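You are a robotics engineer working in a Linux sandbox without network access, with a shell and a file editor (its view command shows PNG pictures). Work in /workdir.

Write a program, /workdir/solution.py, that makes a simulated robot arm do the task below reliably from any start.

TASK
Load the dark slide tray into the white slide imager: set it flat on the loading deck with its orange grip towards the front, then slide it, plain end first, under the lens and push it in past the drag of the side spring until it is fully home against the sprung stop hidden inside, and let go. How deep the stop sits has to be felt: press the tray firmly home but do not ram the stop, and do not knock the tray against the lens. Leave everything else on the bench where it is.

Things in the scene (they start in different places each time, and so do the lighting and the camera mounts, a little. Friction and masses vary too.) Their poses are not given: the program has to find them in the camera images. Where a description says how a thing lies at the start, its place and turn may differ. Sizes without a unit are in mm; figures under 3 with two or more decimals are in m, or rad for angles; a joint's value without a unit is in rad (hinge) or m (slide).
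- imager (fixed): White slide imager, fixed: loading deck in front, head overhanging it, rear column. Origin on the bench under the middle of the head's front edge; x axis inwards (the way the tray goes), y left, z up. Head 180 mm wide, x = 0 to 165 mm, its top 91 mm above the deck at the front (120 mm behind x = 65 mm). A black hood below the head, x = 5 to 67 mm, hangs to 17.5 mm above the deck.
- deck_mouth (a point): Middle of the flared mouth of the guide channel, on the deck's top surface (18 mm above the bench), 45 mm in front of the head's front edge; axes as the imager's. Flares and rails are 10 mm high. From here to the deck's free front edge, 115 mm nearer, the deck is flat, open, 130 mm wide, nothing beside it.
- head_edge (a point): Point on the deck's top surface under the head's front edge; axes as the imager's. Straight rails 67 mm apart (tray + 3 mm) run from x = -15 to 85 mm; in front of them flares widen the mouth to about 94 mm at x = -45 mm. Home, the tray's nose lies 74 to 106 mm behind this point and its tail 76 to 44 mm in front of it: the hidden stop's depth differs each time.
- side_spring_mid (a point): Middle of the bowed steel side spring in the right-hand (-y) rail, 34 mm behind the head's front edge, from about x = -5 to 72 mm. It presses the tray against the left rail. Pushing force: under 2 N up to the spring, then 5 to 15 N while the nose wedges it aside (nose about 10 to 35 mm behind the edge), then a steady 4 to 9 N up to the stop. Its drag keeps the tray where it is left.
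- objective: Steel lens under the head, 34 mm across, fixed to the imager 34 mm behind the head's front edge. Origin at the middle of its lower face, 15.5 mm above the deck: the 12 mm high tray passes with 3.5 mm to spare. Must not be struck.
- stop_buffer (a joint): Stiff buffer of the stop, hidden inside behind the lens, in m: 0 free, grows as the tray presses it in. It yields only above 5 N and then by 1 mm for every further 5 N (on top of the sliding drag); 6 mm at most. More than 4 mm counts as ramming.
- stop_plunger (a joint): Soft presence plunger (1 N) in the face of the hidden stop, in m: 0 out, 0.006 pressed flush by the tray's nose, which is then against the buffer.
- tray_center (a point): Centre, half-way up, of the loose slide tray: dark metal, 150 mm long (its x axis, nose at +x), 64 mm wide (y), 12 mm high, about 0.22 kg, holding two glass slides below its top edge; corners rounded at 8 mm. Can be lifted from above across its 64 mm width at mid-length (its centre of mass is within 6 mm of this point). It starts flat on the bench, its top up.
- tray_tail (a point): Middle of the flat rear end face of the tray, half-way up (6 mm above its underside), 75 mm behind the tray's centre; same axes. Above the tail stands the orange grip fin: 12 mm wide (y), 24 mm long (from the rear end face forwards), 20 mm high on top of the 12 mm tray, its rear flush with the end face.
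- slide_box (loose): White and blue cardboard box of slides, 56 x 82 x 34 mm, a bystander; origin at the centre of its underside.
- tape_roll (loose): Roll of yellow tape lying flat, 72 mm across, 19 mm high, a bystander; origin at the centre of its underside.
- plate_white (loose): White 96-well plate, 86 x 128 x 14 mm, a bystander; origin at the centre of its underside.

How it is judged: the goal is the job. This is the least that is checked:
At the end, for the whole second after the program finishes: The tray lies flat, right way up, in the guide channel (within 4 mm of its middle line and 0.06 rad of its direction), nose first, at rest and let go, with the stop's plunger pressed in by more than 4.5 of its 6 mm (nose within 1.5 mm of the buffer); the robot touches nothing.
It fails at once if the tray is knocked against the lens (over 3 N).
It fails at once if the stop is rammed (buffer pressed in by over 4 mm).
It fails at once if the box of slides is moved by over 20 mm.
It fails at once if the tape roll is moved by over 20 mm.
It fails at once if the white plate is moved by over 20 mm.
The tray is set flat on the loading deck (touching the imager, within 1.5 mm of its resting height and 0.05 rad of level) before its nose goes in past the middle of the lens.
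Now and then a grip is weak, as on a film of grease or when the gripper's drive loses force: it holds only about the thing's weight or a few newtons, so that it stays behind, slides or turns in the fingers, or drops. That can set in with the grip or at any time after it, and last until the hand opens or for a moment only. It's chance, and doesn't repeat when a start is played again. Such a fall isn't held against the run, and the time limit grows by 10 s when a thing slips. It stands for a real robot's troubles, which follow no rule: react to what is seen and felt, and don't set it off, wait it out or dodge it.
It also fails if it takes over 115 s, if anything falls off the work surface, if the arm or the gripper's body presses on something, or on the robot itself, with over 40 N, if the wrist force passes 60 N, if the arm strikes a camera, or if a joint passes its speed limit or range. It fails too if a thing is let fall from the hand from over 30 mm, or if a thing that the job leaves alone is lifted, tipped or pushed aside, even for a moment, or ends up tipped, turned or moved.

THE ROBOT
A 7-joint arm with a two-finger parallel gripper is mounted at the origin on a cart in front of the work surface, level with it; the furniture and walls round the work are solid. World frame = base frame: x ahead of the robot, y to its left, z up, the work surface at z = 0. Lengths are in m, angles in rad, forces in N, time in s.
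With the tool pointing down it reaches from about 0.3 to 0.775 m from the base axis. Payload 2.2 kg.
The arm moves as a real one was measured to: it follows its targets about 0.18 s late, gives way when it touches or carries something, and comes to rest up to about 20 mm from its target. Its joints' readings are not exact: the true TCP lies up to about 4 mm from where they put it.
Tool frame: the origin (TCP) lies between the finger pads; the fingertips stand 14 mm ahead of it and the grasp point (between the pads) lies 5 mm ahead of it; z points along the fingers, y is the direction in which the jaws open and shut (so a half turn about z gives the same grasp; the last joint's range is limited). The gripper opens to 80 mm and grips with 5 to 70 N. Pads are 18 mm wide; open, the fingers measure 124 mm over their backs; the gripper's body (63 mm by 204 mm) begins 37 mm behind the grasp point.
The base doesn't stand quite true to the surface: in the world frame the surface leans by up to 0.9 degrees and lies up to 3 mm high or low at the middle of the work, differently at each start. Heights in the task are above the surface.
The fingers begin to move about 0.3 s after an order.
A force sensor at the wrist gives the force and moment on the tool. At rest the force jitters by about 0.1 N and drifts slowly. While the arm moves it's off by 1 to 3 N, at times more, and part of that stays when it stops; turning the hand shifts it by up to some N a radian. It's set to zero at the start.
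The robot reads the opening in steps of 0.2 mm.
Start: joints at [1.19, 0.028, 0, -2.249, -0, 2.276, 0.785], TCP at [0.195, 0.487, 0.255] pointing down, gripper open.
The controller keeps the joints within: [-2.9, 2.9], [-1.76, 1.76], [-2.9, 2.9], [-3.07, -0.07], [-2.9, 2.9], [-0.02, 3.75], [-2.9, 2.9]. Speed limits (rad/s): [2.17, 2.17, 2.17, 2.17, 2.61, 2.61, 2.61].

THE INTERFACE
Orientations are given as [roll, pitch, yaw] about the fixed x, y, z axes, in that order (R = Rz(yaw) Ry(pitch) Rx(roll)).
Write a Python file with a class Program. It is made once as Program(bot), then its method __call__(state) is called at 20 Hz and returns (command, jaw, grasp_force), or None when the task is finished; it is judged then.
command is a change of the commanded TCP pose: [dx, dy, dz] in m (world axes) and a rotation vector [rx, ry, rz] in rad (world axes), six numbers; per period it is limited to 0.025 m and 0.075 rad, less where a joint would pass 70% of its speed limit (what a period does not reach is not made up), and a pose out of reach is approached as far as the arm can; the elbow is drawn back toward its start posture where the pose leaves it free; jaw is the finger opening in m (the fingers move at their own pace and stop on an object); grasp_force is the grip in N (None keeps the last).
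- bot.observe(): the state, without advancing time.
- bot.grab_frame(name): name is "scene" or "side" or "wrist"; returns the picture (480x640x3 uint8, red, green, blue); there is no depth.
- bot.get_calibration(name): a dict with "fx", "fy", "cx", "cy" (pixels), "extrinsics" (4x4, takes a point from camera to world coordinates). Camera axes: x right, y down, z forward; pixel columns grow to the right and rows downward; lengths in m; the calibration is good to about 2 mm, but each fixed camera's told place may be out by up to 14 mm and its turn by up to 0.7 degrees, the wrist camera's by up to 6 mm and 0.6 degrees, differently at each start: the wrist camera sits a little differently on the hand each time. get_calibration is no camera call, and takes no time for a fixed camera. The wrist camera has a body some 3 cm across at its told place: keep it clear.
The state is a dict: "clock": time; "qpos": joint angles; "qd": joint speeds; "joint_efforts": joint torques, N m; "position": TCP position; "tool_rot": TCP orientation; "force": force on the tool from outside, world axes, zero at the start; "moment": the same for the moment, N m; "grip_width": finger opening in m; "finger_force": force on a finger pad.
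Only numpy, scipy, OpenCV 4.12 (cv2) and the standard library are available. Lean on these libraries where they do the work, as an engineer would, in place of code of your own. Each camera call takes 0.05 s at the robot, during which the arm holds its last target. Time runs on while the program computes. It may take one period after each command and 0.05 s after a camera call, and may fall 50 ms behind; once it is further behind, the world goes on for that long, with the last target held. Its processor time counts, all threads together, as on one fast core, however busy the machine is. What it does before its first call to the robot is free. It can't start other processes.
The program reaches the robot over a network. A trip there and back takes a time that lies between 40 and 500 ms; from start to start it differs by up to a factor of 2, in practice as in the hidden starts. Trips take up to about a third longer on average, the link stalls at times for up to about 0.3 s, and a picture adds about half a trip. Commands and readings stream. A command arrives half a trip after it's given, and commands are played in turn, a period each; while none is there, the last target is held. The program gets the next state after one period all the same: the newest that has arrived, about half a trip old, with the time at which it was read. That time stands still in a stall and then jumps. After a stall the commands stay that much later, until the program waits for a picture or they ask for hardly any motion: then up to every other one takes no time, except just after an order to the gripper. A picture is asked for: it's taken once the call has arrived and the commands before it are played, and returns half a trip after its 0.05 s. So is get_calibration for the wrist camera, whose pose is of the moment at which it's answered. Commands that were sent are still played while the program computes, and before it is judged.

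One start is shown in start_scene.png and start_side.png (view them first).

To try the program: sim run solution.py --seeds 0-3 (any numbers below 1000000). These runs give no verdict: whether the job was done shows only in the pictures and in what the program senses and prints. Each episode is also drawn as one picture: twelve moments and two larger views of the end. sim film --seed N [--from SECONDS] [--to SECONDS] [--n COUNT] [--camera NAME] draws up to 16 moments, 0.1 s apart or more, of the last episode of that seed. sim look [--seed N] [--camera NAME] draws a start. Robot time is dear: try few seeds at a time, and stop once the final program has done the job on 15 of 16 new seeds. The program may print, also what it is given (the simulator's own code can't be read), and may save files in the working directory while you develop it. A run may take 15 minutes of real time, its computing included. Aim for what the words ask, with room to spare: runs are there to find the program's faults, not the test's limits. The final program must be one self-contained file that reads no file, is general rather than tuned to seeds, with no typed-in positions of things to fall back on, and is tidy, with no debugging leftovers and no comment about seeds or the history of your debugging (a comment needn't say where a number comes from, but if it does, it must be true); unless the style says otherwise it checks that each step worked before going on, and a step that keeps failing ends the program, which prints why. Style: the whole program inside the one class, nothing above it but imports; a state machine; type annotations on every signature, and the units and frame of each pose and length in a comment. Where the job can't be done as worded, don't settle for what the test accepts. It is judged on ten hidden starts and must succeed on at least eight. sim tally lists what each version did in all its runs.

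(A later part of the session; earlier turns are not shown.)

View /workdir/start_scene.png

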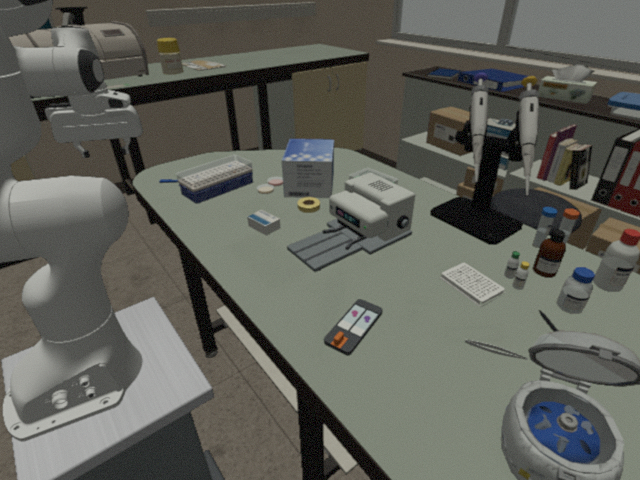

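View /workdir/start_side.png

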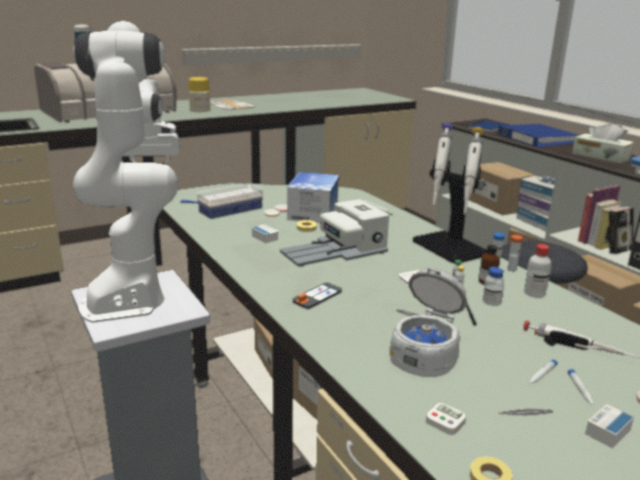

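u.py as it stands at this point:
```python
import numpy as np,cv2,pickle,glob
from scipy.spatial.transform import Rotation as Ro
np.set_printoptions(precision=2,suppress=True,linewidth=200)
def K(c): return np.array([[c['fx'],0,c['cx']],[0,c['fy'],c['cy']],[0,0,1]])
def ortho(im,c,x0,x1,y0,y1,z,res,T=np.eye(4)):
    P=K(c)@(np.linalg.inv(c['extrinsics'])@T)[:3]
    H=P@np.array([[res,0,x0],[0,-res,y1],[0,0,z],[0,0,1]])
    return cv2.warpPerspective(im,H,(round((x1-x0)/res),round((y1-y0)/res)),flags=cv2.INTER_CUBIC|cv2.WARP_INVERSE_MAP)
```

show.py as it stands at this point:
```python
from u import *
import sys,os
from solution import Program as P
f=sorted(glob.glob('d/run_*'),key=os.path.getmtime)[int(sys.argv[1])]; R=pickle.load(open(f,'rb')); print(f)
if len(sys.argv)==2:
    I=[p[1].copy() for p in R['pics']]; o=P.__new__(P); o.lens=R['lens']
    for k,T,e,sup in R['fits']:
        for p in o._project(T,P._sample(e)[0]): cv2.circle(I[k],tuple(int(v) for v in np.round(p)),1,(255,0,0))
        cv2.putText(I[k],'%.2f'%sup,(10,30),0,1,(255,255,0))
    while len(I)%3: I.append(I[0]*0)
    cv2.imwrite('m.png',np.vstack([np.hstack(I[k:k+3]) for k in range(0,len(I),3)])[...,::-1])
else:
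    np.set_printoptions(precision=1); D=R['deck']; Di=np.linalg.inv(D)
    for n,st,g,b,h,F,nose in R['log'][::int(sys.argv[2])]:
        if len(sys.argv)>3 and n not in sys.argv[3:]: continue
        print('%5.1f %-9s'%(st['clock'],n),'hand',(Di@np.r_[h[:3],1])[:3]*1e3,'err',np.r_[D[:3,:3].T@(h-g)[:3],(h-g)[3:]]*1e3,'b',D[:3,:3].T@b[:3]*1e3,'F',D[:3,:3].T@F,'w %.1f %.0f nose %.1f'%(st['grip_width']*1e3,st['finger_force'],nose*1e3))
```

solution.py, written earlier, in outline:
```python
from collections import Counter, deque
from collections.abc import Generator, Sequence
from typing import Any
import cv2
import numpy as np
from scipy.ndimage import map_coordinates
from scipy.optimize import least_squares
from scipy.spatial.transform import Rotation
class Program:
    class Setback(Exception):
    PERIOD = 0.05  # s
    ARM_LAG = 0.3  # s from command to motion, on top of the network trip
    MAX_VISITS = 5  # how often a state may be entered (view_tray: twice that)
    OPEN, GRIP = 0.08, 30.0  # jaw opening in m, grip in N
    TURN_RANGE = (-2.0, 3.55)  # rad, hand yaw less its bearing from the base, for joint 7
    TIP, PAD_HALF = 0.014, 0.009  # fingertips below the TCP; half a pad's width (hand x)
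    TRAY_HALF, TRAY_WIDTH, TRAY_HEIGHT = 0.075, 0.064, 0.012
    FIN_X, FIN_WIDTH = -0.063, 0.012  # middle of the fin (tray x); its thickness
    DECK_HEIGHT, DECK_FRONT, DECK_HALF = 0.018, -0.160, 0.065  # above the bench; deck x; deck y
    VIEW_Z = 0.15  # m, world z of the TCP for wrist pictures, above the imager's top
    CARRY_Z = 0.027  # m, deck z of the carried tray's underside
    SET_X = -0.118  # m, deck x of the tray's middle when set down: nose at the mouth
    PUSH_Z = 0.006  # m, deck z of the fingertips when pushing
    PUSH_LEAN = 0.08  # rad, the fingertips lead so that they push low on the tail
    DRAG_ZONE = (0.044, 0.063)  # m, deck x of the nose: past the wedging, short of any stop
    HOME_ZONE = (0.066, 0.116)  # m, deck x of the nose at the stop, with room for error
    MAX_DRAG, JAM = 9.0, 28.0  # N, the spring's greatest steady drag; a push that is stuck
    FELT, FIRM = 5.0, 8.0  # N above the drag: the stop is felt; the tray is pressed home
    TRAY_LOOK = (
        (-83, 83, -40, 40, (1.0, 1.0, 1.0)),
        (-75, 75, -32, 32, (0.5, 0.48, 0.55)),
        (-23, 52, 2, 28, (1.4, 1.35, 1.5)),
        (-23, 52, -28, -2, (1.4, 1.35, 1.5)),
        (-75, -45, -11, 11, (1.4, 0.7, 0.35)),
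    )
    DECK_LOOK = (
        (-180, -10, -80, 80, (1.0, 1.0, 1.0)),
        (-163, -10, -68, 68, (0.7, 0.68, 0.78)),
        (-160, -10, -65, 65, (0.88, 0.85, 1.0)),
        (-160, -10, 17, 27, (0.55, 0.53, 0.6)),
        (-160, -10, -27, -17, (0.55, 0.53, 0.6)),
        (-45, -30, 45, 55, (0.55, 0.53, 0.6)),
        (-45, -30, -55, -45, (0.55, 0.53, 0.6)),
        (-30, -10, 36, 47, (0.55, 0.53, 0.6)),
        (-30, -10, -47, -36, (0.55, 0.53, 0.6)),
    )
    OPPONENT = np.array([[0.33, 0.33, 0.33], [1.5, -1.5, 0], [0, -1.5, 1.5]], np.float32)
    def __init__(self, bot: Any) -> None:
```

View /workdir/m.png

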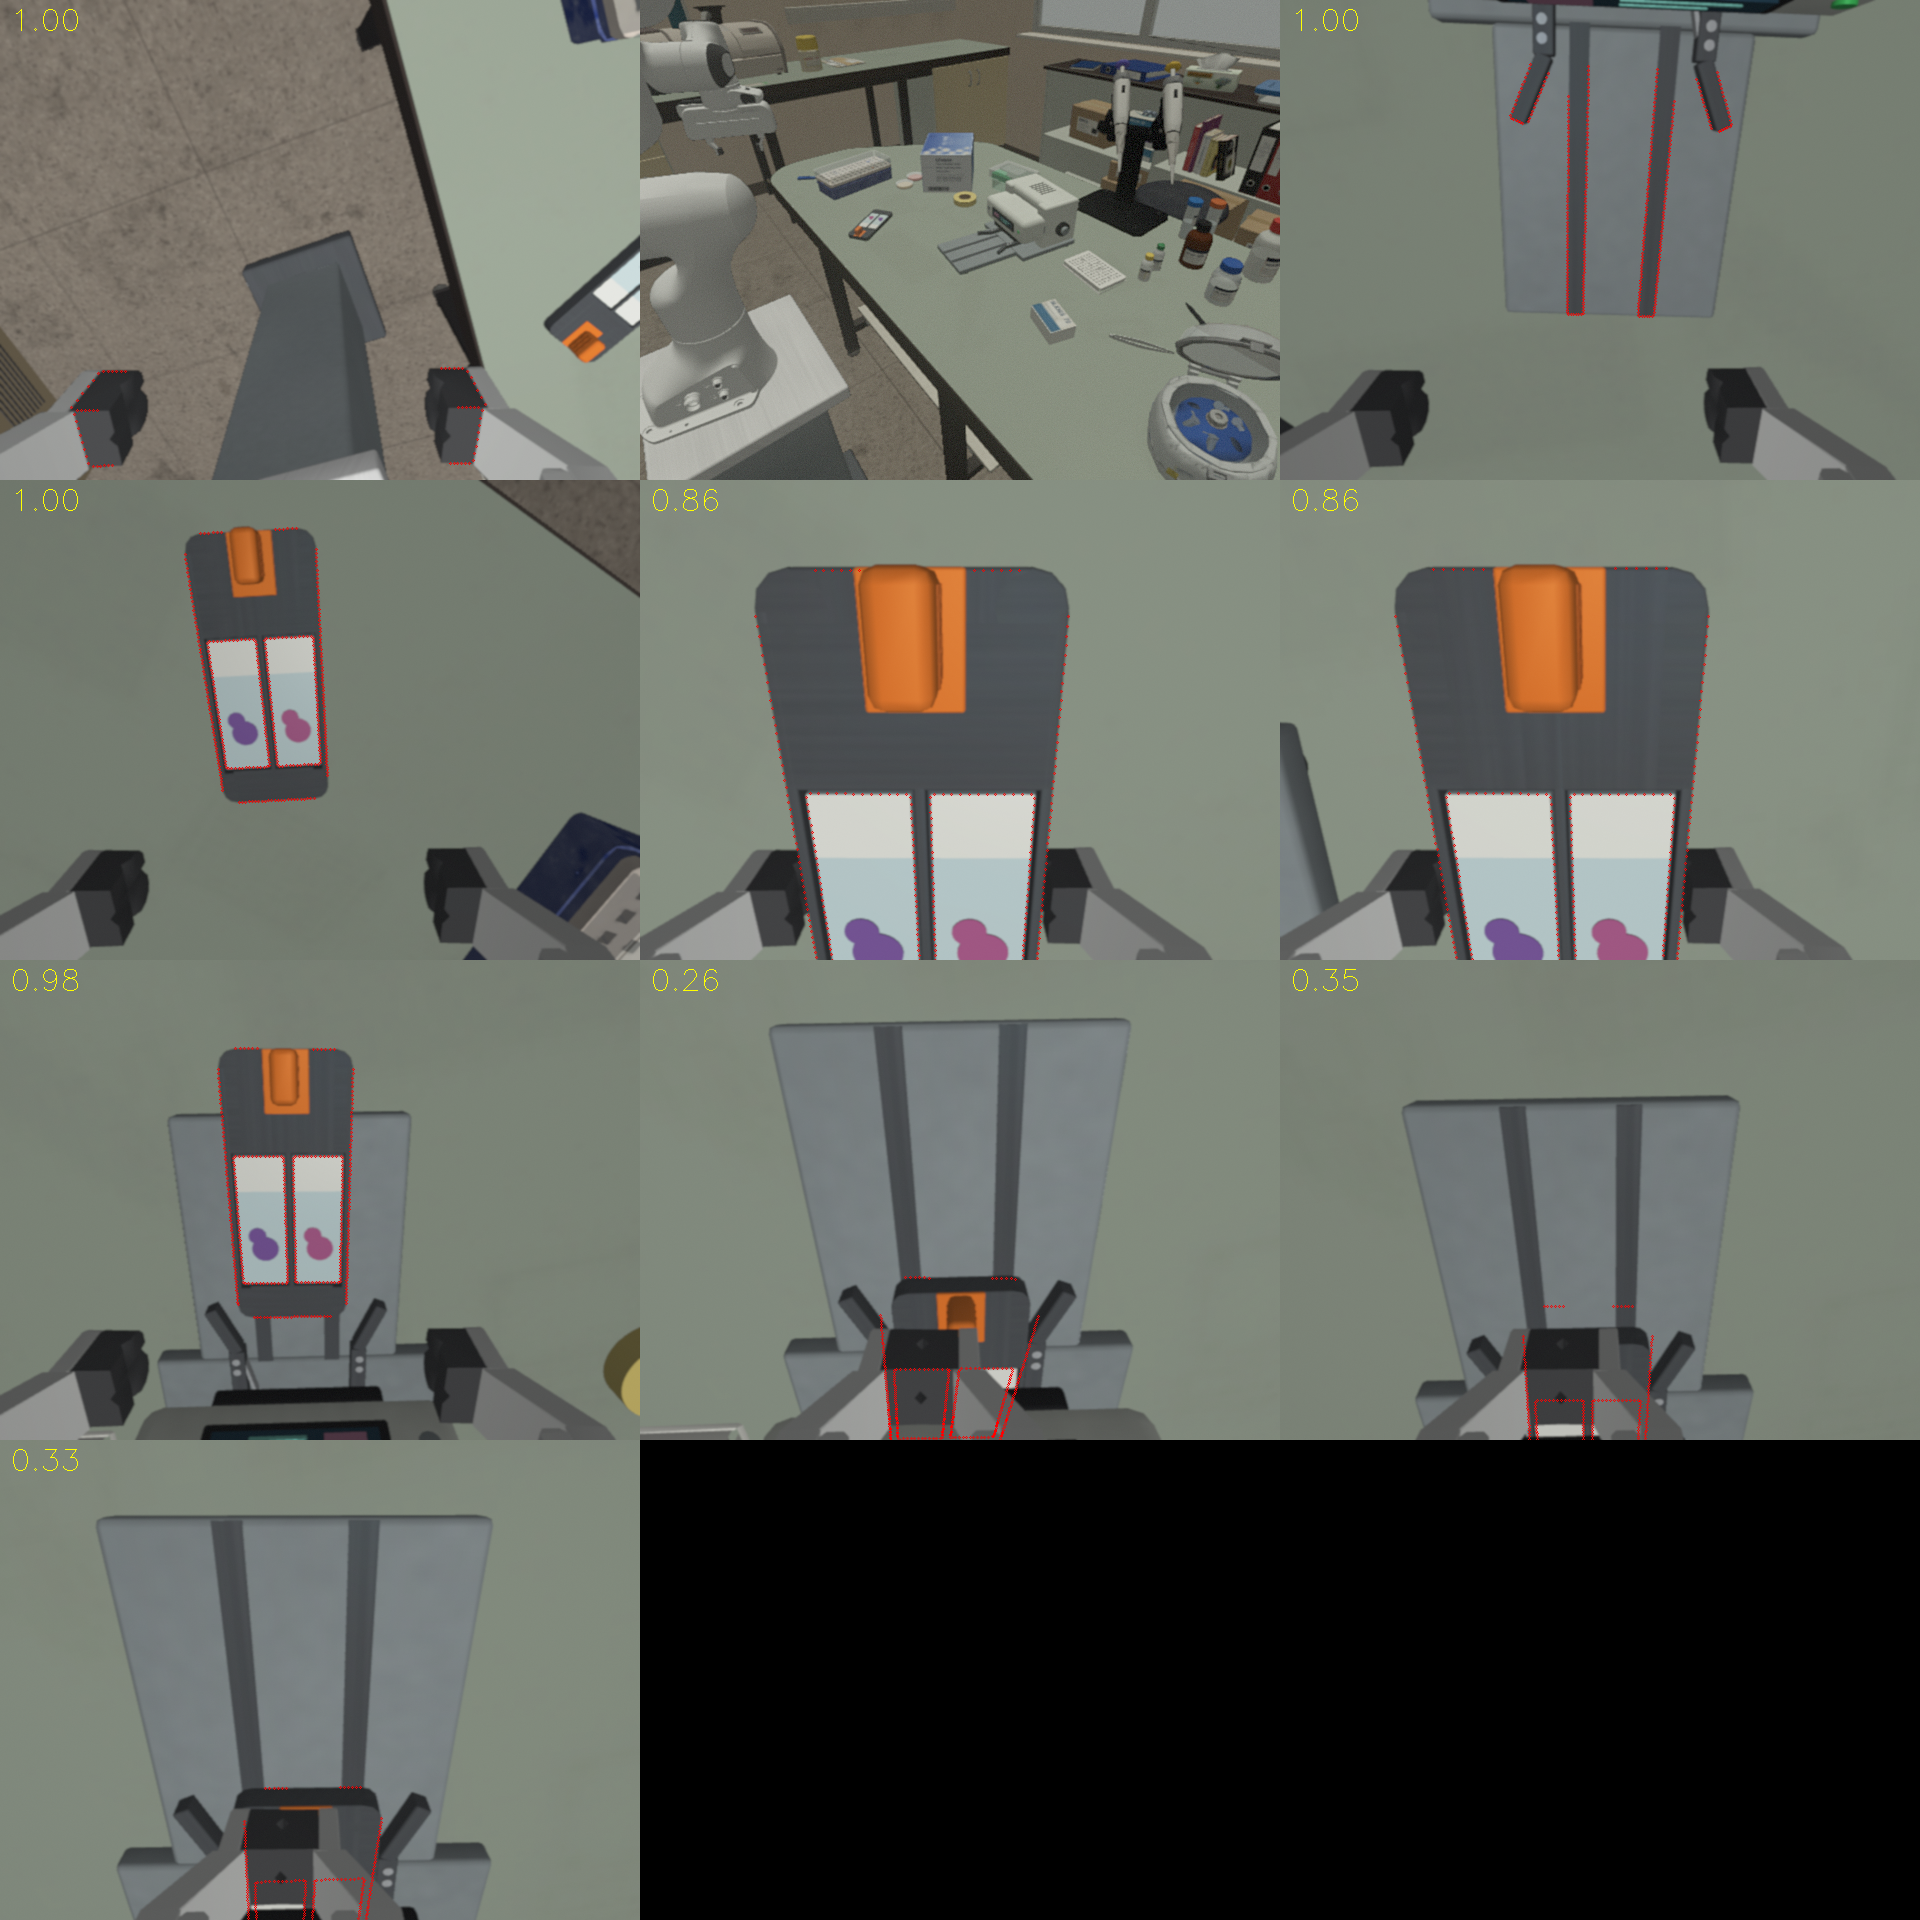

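```bash
cd /workdir; cat > t.py <<'E'
from u import *
from solution import Program as P
R=pickle.load(open(sorted(glob.glob('d/run_*'))[0],'rb')); o=P.__new__(P); o.lens=R['lens']; o.deck=R['deck']; o.goal=np.zeros(6)
O=[]
for k in (2,6,7,8,9):
    _,im,o.state=R['pics'][k]; view=o._frame(*o._hand())@R['mount']; seen=np.linalg.inv(view)@o.deck
    n,s=o._fit(o._grey(im),seen,np.eye(4),o._deck_edges(seen),(.01,)*5+(.1,)); print(k,s,o._pose(n)*1000,(n@[-.1,0,0,1])[:3]*1000)
    c=dict(fx=o.lens[0,0],fy=o.lens[1,1],cx=o.lens[0,2],cy=o.lens[1,2],extrinsics=view)
    t=ortho(im,c,-.18,.02,-.08,.08,0,.0002,o.deck@n).astype(float)
    if k in (2,7,8):
        p=t[:,200:300].mean(1); g=p.mean(1); ch=p[:,2]-p[:,1]
        y=80-np.arange(800)*.2; print(' chroma edges',y[np.argmax(np.diff(cv2.GaussianBlur(ch,(0,0),2).ravel())[:150])],y[650+np.argmin(np.diff(cv2.GaussianBlur(ch,(0,0),2).ravel())[650:])])
        O.append(t[:,:500].clip(0,255).astype(np.uint8))
cv2.imwrite('m.png',cv2.convertScaleAbs(np.hstack(O)[...,::-1],alpha=1.5))
E
python t.py
```

View /workdir/m.png

```text
2 1.0 [-0.02  0.05  0.99 -1.02 -9.74  0.2 ] [-100.02    0.03    0.02]
 chroma edges 65.8 -65.0
6 0.20056497175141244 [  0.73  -2.68   4.29 -15.38   2.93 -41.31] [-99.18   1.45   4.59]
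7 0.7542372881355932 [ 1.82  2.55  1.31 -4.78 -7.4   3.55] [-98.18   2.19   0.57]
 chroma edges 65.0 -64.80000000000001
8 0.7401129943502824 [  1.65   2.     3.36  -2.09 -15.93   4.58] [-98.33   1.54   1.77]
 chroma edges 65.2 -64.80000000000001
9 0.7570621468926554 [ 1.27  2.62  1.59 -3.93 -6.97  3.87] [-98.72   2.23   0.9 ]
```

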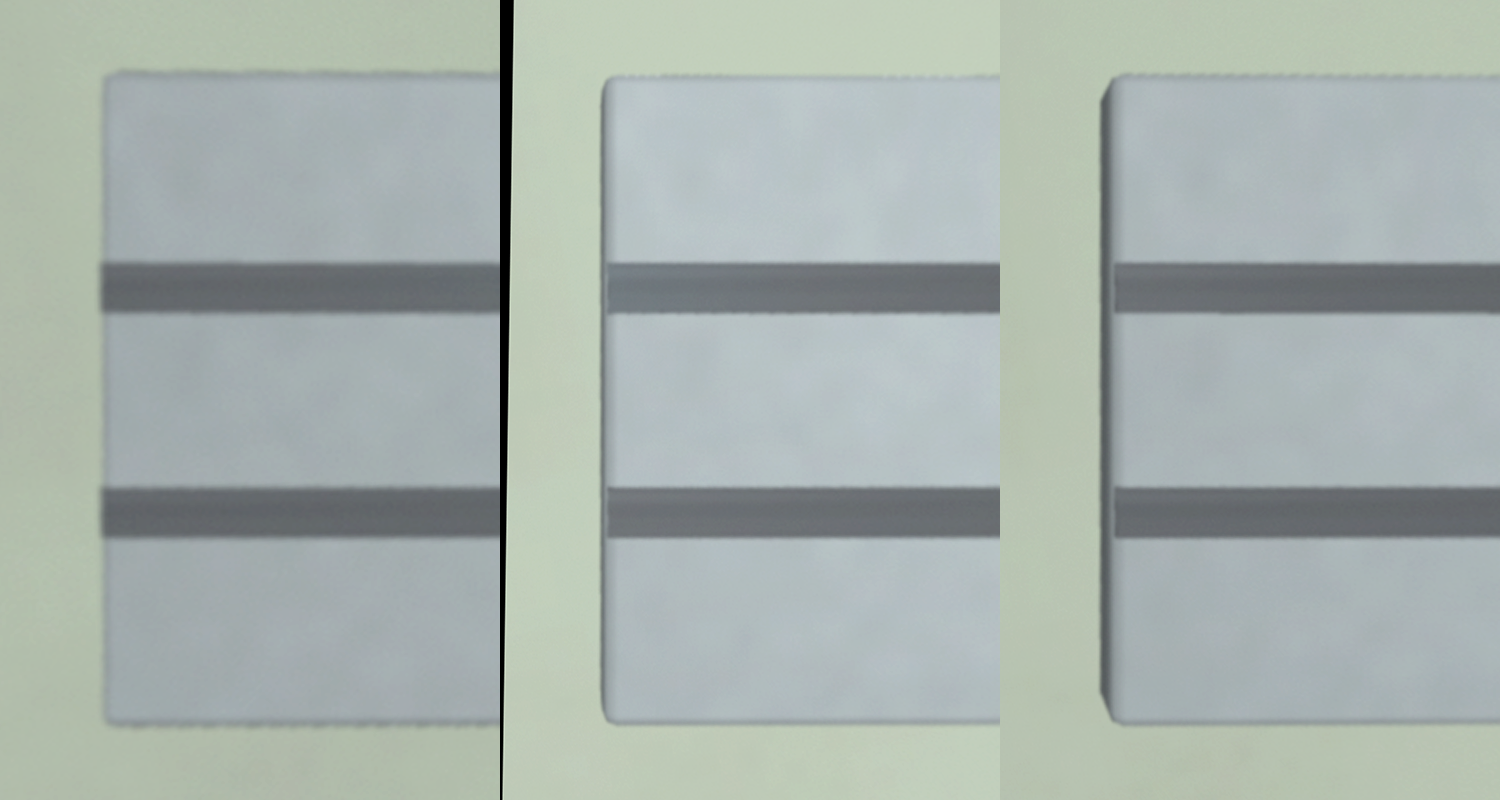

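```bash
cd /workdir; cat >> t.py <<'E'
_,im,o.state=R['pics'][6]; view=o._frame(*o._hand())@R['mount']; c['extrinsics']=view
t=ortho(im,c,-.2,.02,-.08,.08,0,.0002,o.deck).astype(float)
for a in (250,450,650):
    p=t[:,a:a+100].mean(1); ch=p[:,2]-p[:,1]; print(' chroma edges',y[np.argmax(np.diff(cv2.GaussianBlur(ch,(0,0),2).ravel())[:150])],y[650+np.argmin(np.diff(cv2.GaussianBlur(ch,(0,0),2).ravel())[650:])])
seen=np.linalg.inv(view)@o.deck; e=o._deck_edges(seen); e=e[3:6]+e[9:12]+[((-35,s*a,0),(-5,s*a,0),(0,s*b,0)) for s in(-1,1) for a,b in((17.4,-1),(27.5,1))]
n,s=o._fit(o._grey(im),seen,np.eye(4),e,(.01,)*3+(.002,.002,.002)); print(s,o._pose(n)*1000)
for k,(nm,im,st) in enumerate(R['pics']): print(k,st['clock'],st['position']*1000,np.abs(st['qd']).max())
E
python t.py | tail -15; python show.py -1 2 withdraw view_tray | tail -22
```

```text
9 0.7570621468926554 [ 1.27  2.62  1.59 -3.93 -6.97  3.87] [-98.72   2.23   0.9 ]
 chroma edges 63.4 -67.20000000000002
 chroma edges 63.599999999999994 -67.20000000000002
 chroma edges 63.8 -67.20000000000002
0.96875 [ 5.33 -1.67  0.54 -0.68 -0.1   0.96]
0 0.675 [194.92 486.89 252.08] 0.0034428774131297826
1 1.3417 [194.92 486.89 252.08] 0.0024112202500730564
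2 5.3917 [549.68  29.   154.52] 0.034477136431270664
3 11.0333 [443.96 333.53 147.84] 0.030968805885139963
4 21.2583 [438.31 306.26  58.98] 0.023650623647791965
5 23.1333 [556.92 179.41  63.59] 0.04401495911580985
6 32.075 [548.12  13.26 150.6 ] 0.00252776040389671
7 52.5667 [575.39  -2.13 101.35] 0.002712244716556864
8 55.4417 [552.55  11.05  98.56] 0.0026620796890318432
9 68.5167 [573.66   4.55  85.05] 0.003053521598715578
  9.9 view_tray hand [-269.7  274.6  133. ] err [   8.1  -15.6   -0.7  -11.9   11.7 -223.4] b [ 6.3  6.8 -0.3] F [-4.9 -9.2 -0.2] w 79.9 0 nose -110.6
 10.0 view_tray hand [-271.1  279.4  132.4] err [   6.7  -10.9   -1.2  -11.9   13.7 -169.3] b [ 6.   7.  -0.2] F [-4.9 -9.4 -0.2] w 79.9 0 nose -112.0
 10.1 view_tray hand [-272.6  283.9  132. ] err [   5.2   -6.4   -1.7  -12.    15.5 -120.7] b [ 6.   7.  -0.2] F [-4.8 -9.5 -0.5] w 79.9 0 nose -113.6
 10.2 view_tray hand [-274.2  287.7  131.8] err [  3.6  -2.6  -1.9 -12.2  16.5 -83.4] b [ 6.   7.  -0.2] F [-4.2 -9.6 -0.5] w 79.9 0 nose -115.1
 10.3 view_tray hand [-276.2  291.4  131.7] err [  1.6   1.1  -1.9 -12.1  15.8 -48.9] b [ 6.   7.  -0.2] F [-4.  -9.8 -0.1] w 79.9 0 nose -117.1
 10.4 view_tray hand [-277.6  293.8  131.9] err [  0.2   3.5  -1.7 -11.2  14.6 -26.6] b [ 6.   7.  -0.2] F [ -4.  -10.2  -0.3] w 79.9 0 nose -118.6
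 10.5 view_tray hand [-276.8  294.4  131.5] err [ 1.   4.  -2.2  3.  14.5 -0.9] b [ 6.   7.  -0.2] F [ -3.9 -10.4  -0.3] w 79.9 0 nose -117.6
 30.1 withdraw  hand [-110.4    1.2   21. ] err [ 3.7  1.2 10.7 -1.9  5.3  0.8] b [9.8 1.1 7.7] F [0.1 0.1 1.8] w 79.7 0 nose 48.6
 30.1 withdraw  hand [-110.4    1.2   21. ] err [ 3.7  1.2  1.7 -1.9  5.3  0.9] b [9.2 0.9 5.5] F [ 0.1 -0.1  1.9] w 79.9 0 nose 48.6
 30.3 withdraw  hand [-110.4    1.2   21. ] err [  3.7   1.2 -14.1  -1.9   5.2   1. ] b [8.6 0.7 5. ] F [ 0.1 -0.1  1.9] w 79.9 0 nose 48.6
 30.4 withdraw  hand [-110.4    1.2   21. ] err [  3.7   1.2 -34.   -1.9   5.2   1. ] b [7.7 0.4 4.6] F [ 0.1 -0.   1.9] w 79.9 0 nose 48.6
 30.5 withdraw  hand [-110.4    1.2   21. ] err [  3.7   1.2 -55.9  -1.9   5.2   1. ] b [7.3 0.2 4.4] F [0.1 0.  1.9] w 79.9 0 nose 48.6
 30.6 withdraw  hand [-110.4    1.2   21. ] err [  3.7   1.2 -77.1  -1.9   5.2   1. ] b [ 6.5 -0.   4.4] F [ 0.1 -0.   1.9] w 79.9 0 nose 48.6
 30.7 withdraw  hand [-110.5    1.2   20.8] err [  3.6   1.2 -95.4  -1.8   4.9   0.9] b [ 6.2 -0.1  4.4] F [ 0.1 -0.   1.9] w 79.9 0 nose 48.5
 30.8 withdraw  hand [-110.5    1.1   20.8] err [   3.6    1.1 -108.1   -1.5    4.9    0.7] b [ 5.8 -0.2  4.5] F [0.1 0.1 1.9] w 79.9 0 nose 48.6
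 30.9 withdraw  hand [-109.6    1.3   22.3] err [   4.5    1.3 -111.4   -1.9    7.7    0.8] b [ 5.2 -0.4  4.7] F [-0.   0.1  1.7] w 79.9 0 nose 49.5
 31.0 view_tray hand [-107.     2.2   31.9] err [   8.2    1.6 -101.8   -3.5   12.7    0.8] b [ 4.6 -0.5  4.9] F [-0.1 -0.2  1. ] w 79.9 0 nose 52.2
 31.1 view_tray hand [-104.5    3.2   48.9] err [ 10.6   2.6 -84.8  -4.9  12.1   0.8] b [ 4.6 -0.5  4.9] F [-0.1 -0.3  0.9] w 79.9 0 nose 54.6
 31.2 view_tray hand [-102.2    4.1   71.8] err [ 12.9   3.6 -61.8  -6.9  11.2   0.6] b [ 4.6 -0.5  4.9] F [ 0.1 -0.1  0.9] w 79.9 0 nose 57.0
 31.3 view_tray hand [-100.8    4.7   94.2] err [ 14.3   4.1 -39.4  -8.9  11.    0.4] b [ 4.6 -0.5  4.9] F [0.4 0.4 1.1] w 79.9 0 nose 58.3
 31.4 view_tray hand [-100.3    4.8  117.4] err [ 14.8   4.3 -16.3 -11.   11.8   0.2] b [ 4.6 -0.5  4.9] F [0.3 0.2 1.9] w 79.9 0 nose 58.8
 31.5 view_tray hand [-108.2    2.8  134.3] err [ 7.   2.3  0.6 -9.5  3.5 -0.3] b [ 4.6 -0.5  4.9] F [0.1 0.2 3.5] w 79.9 0 nose 50.9
```

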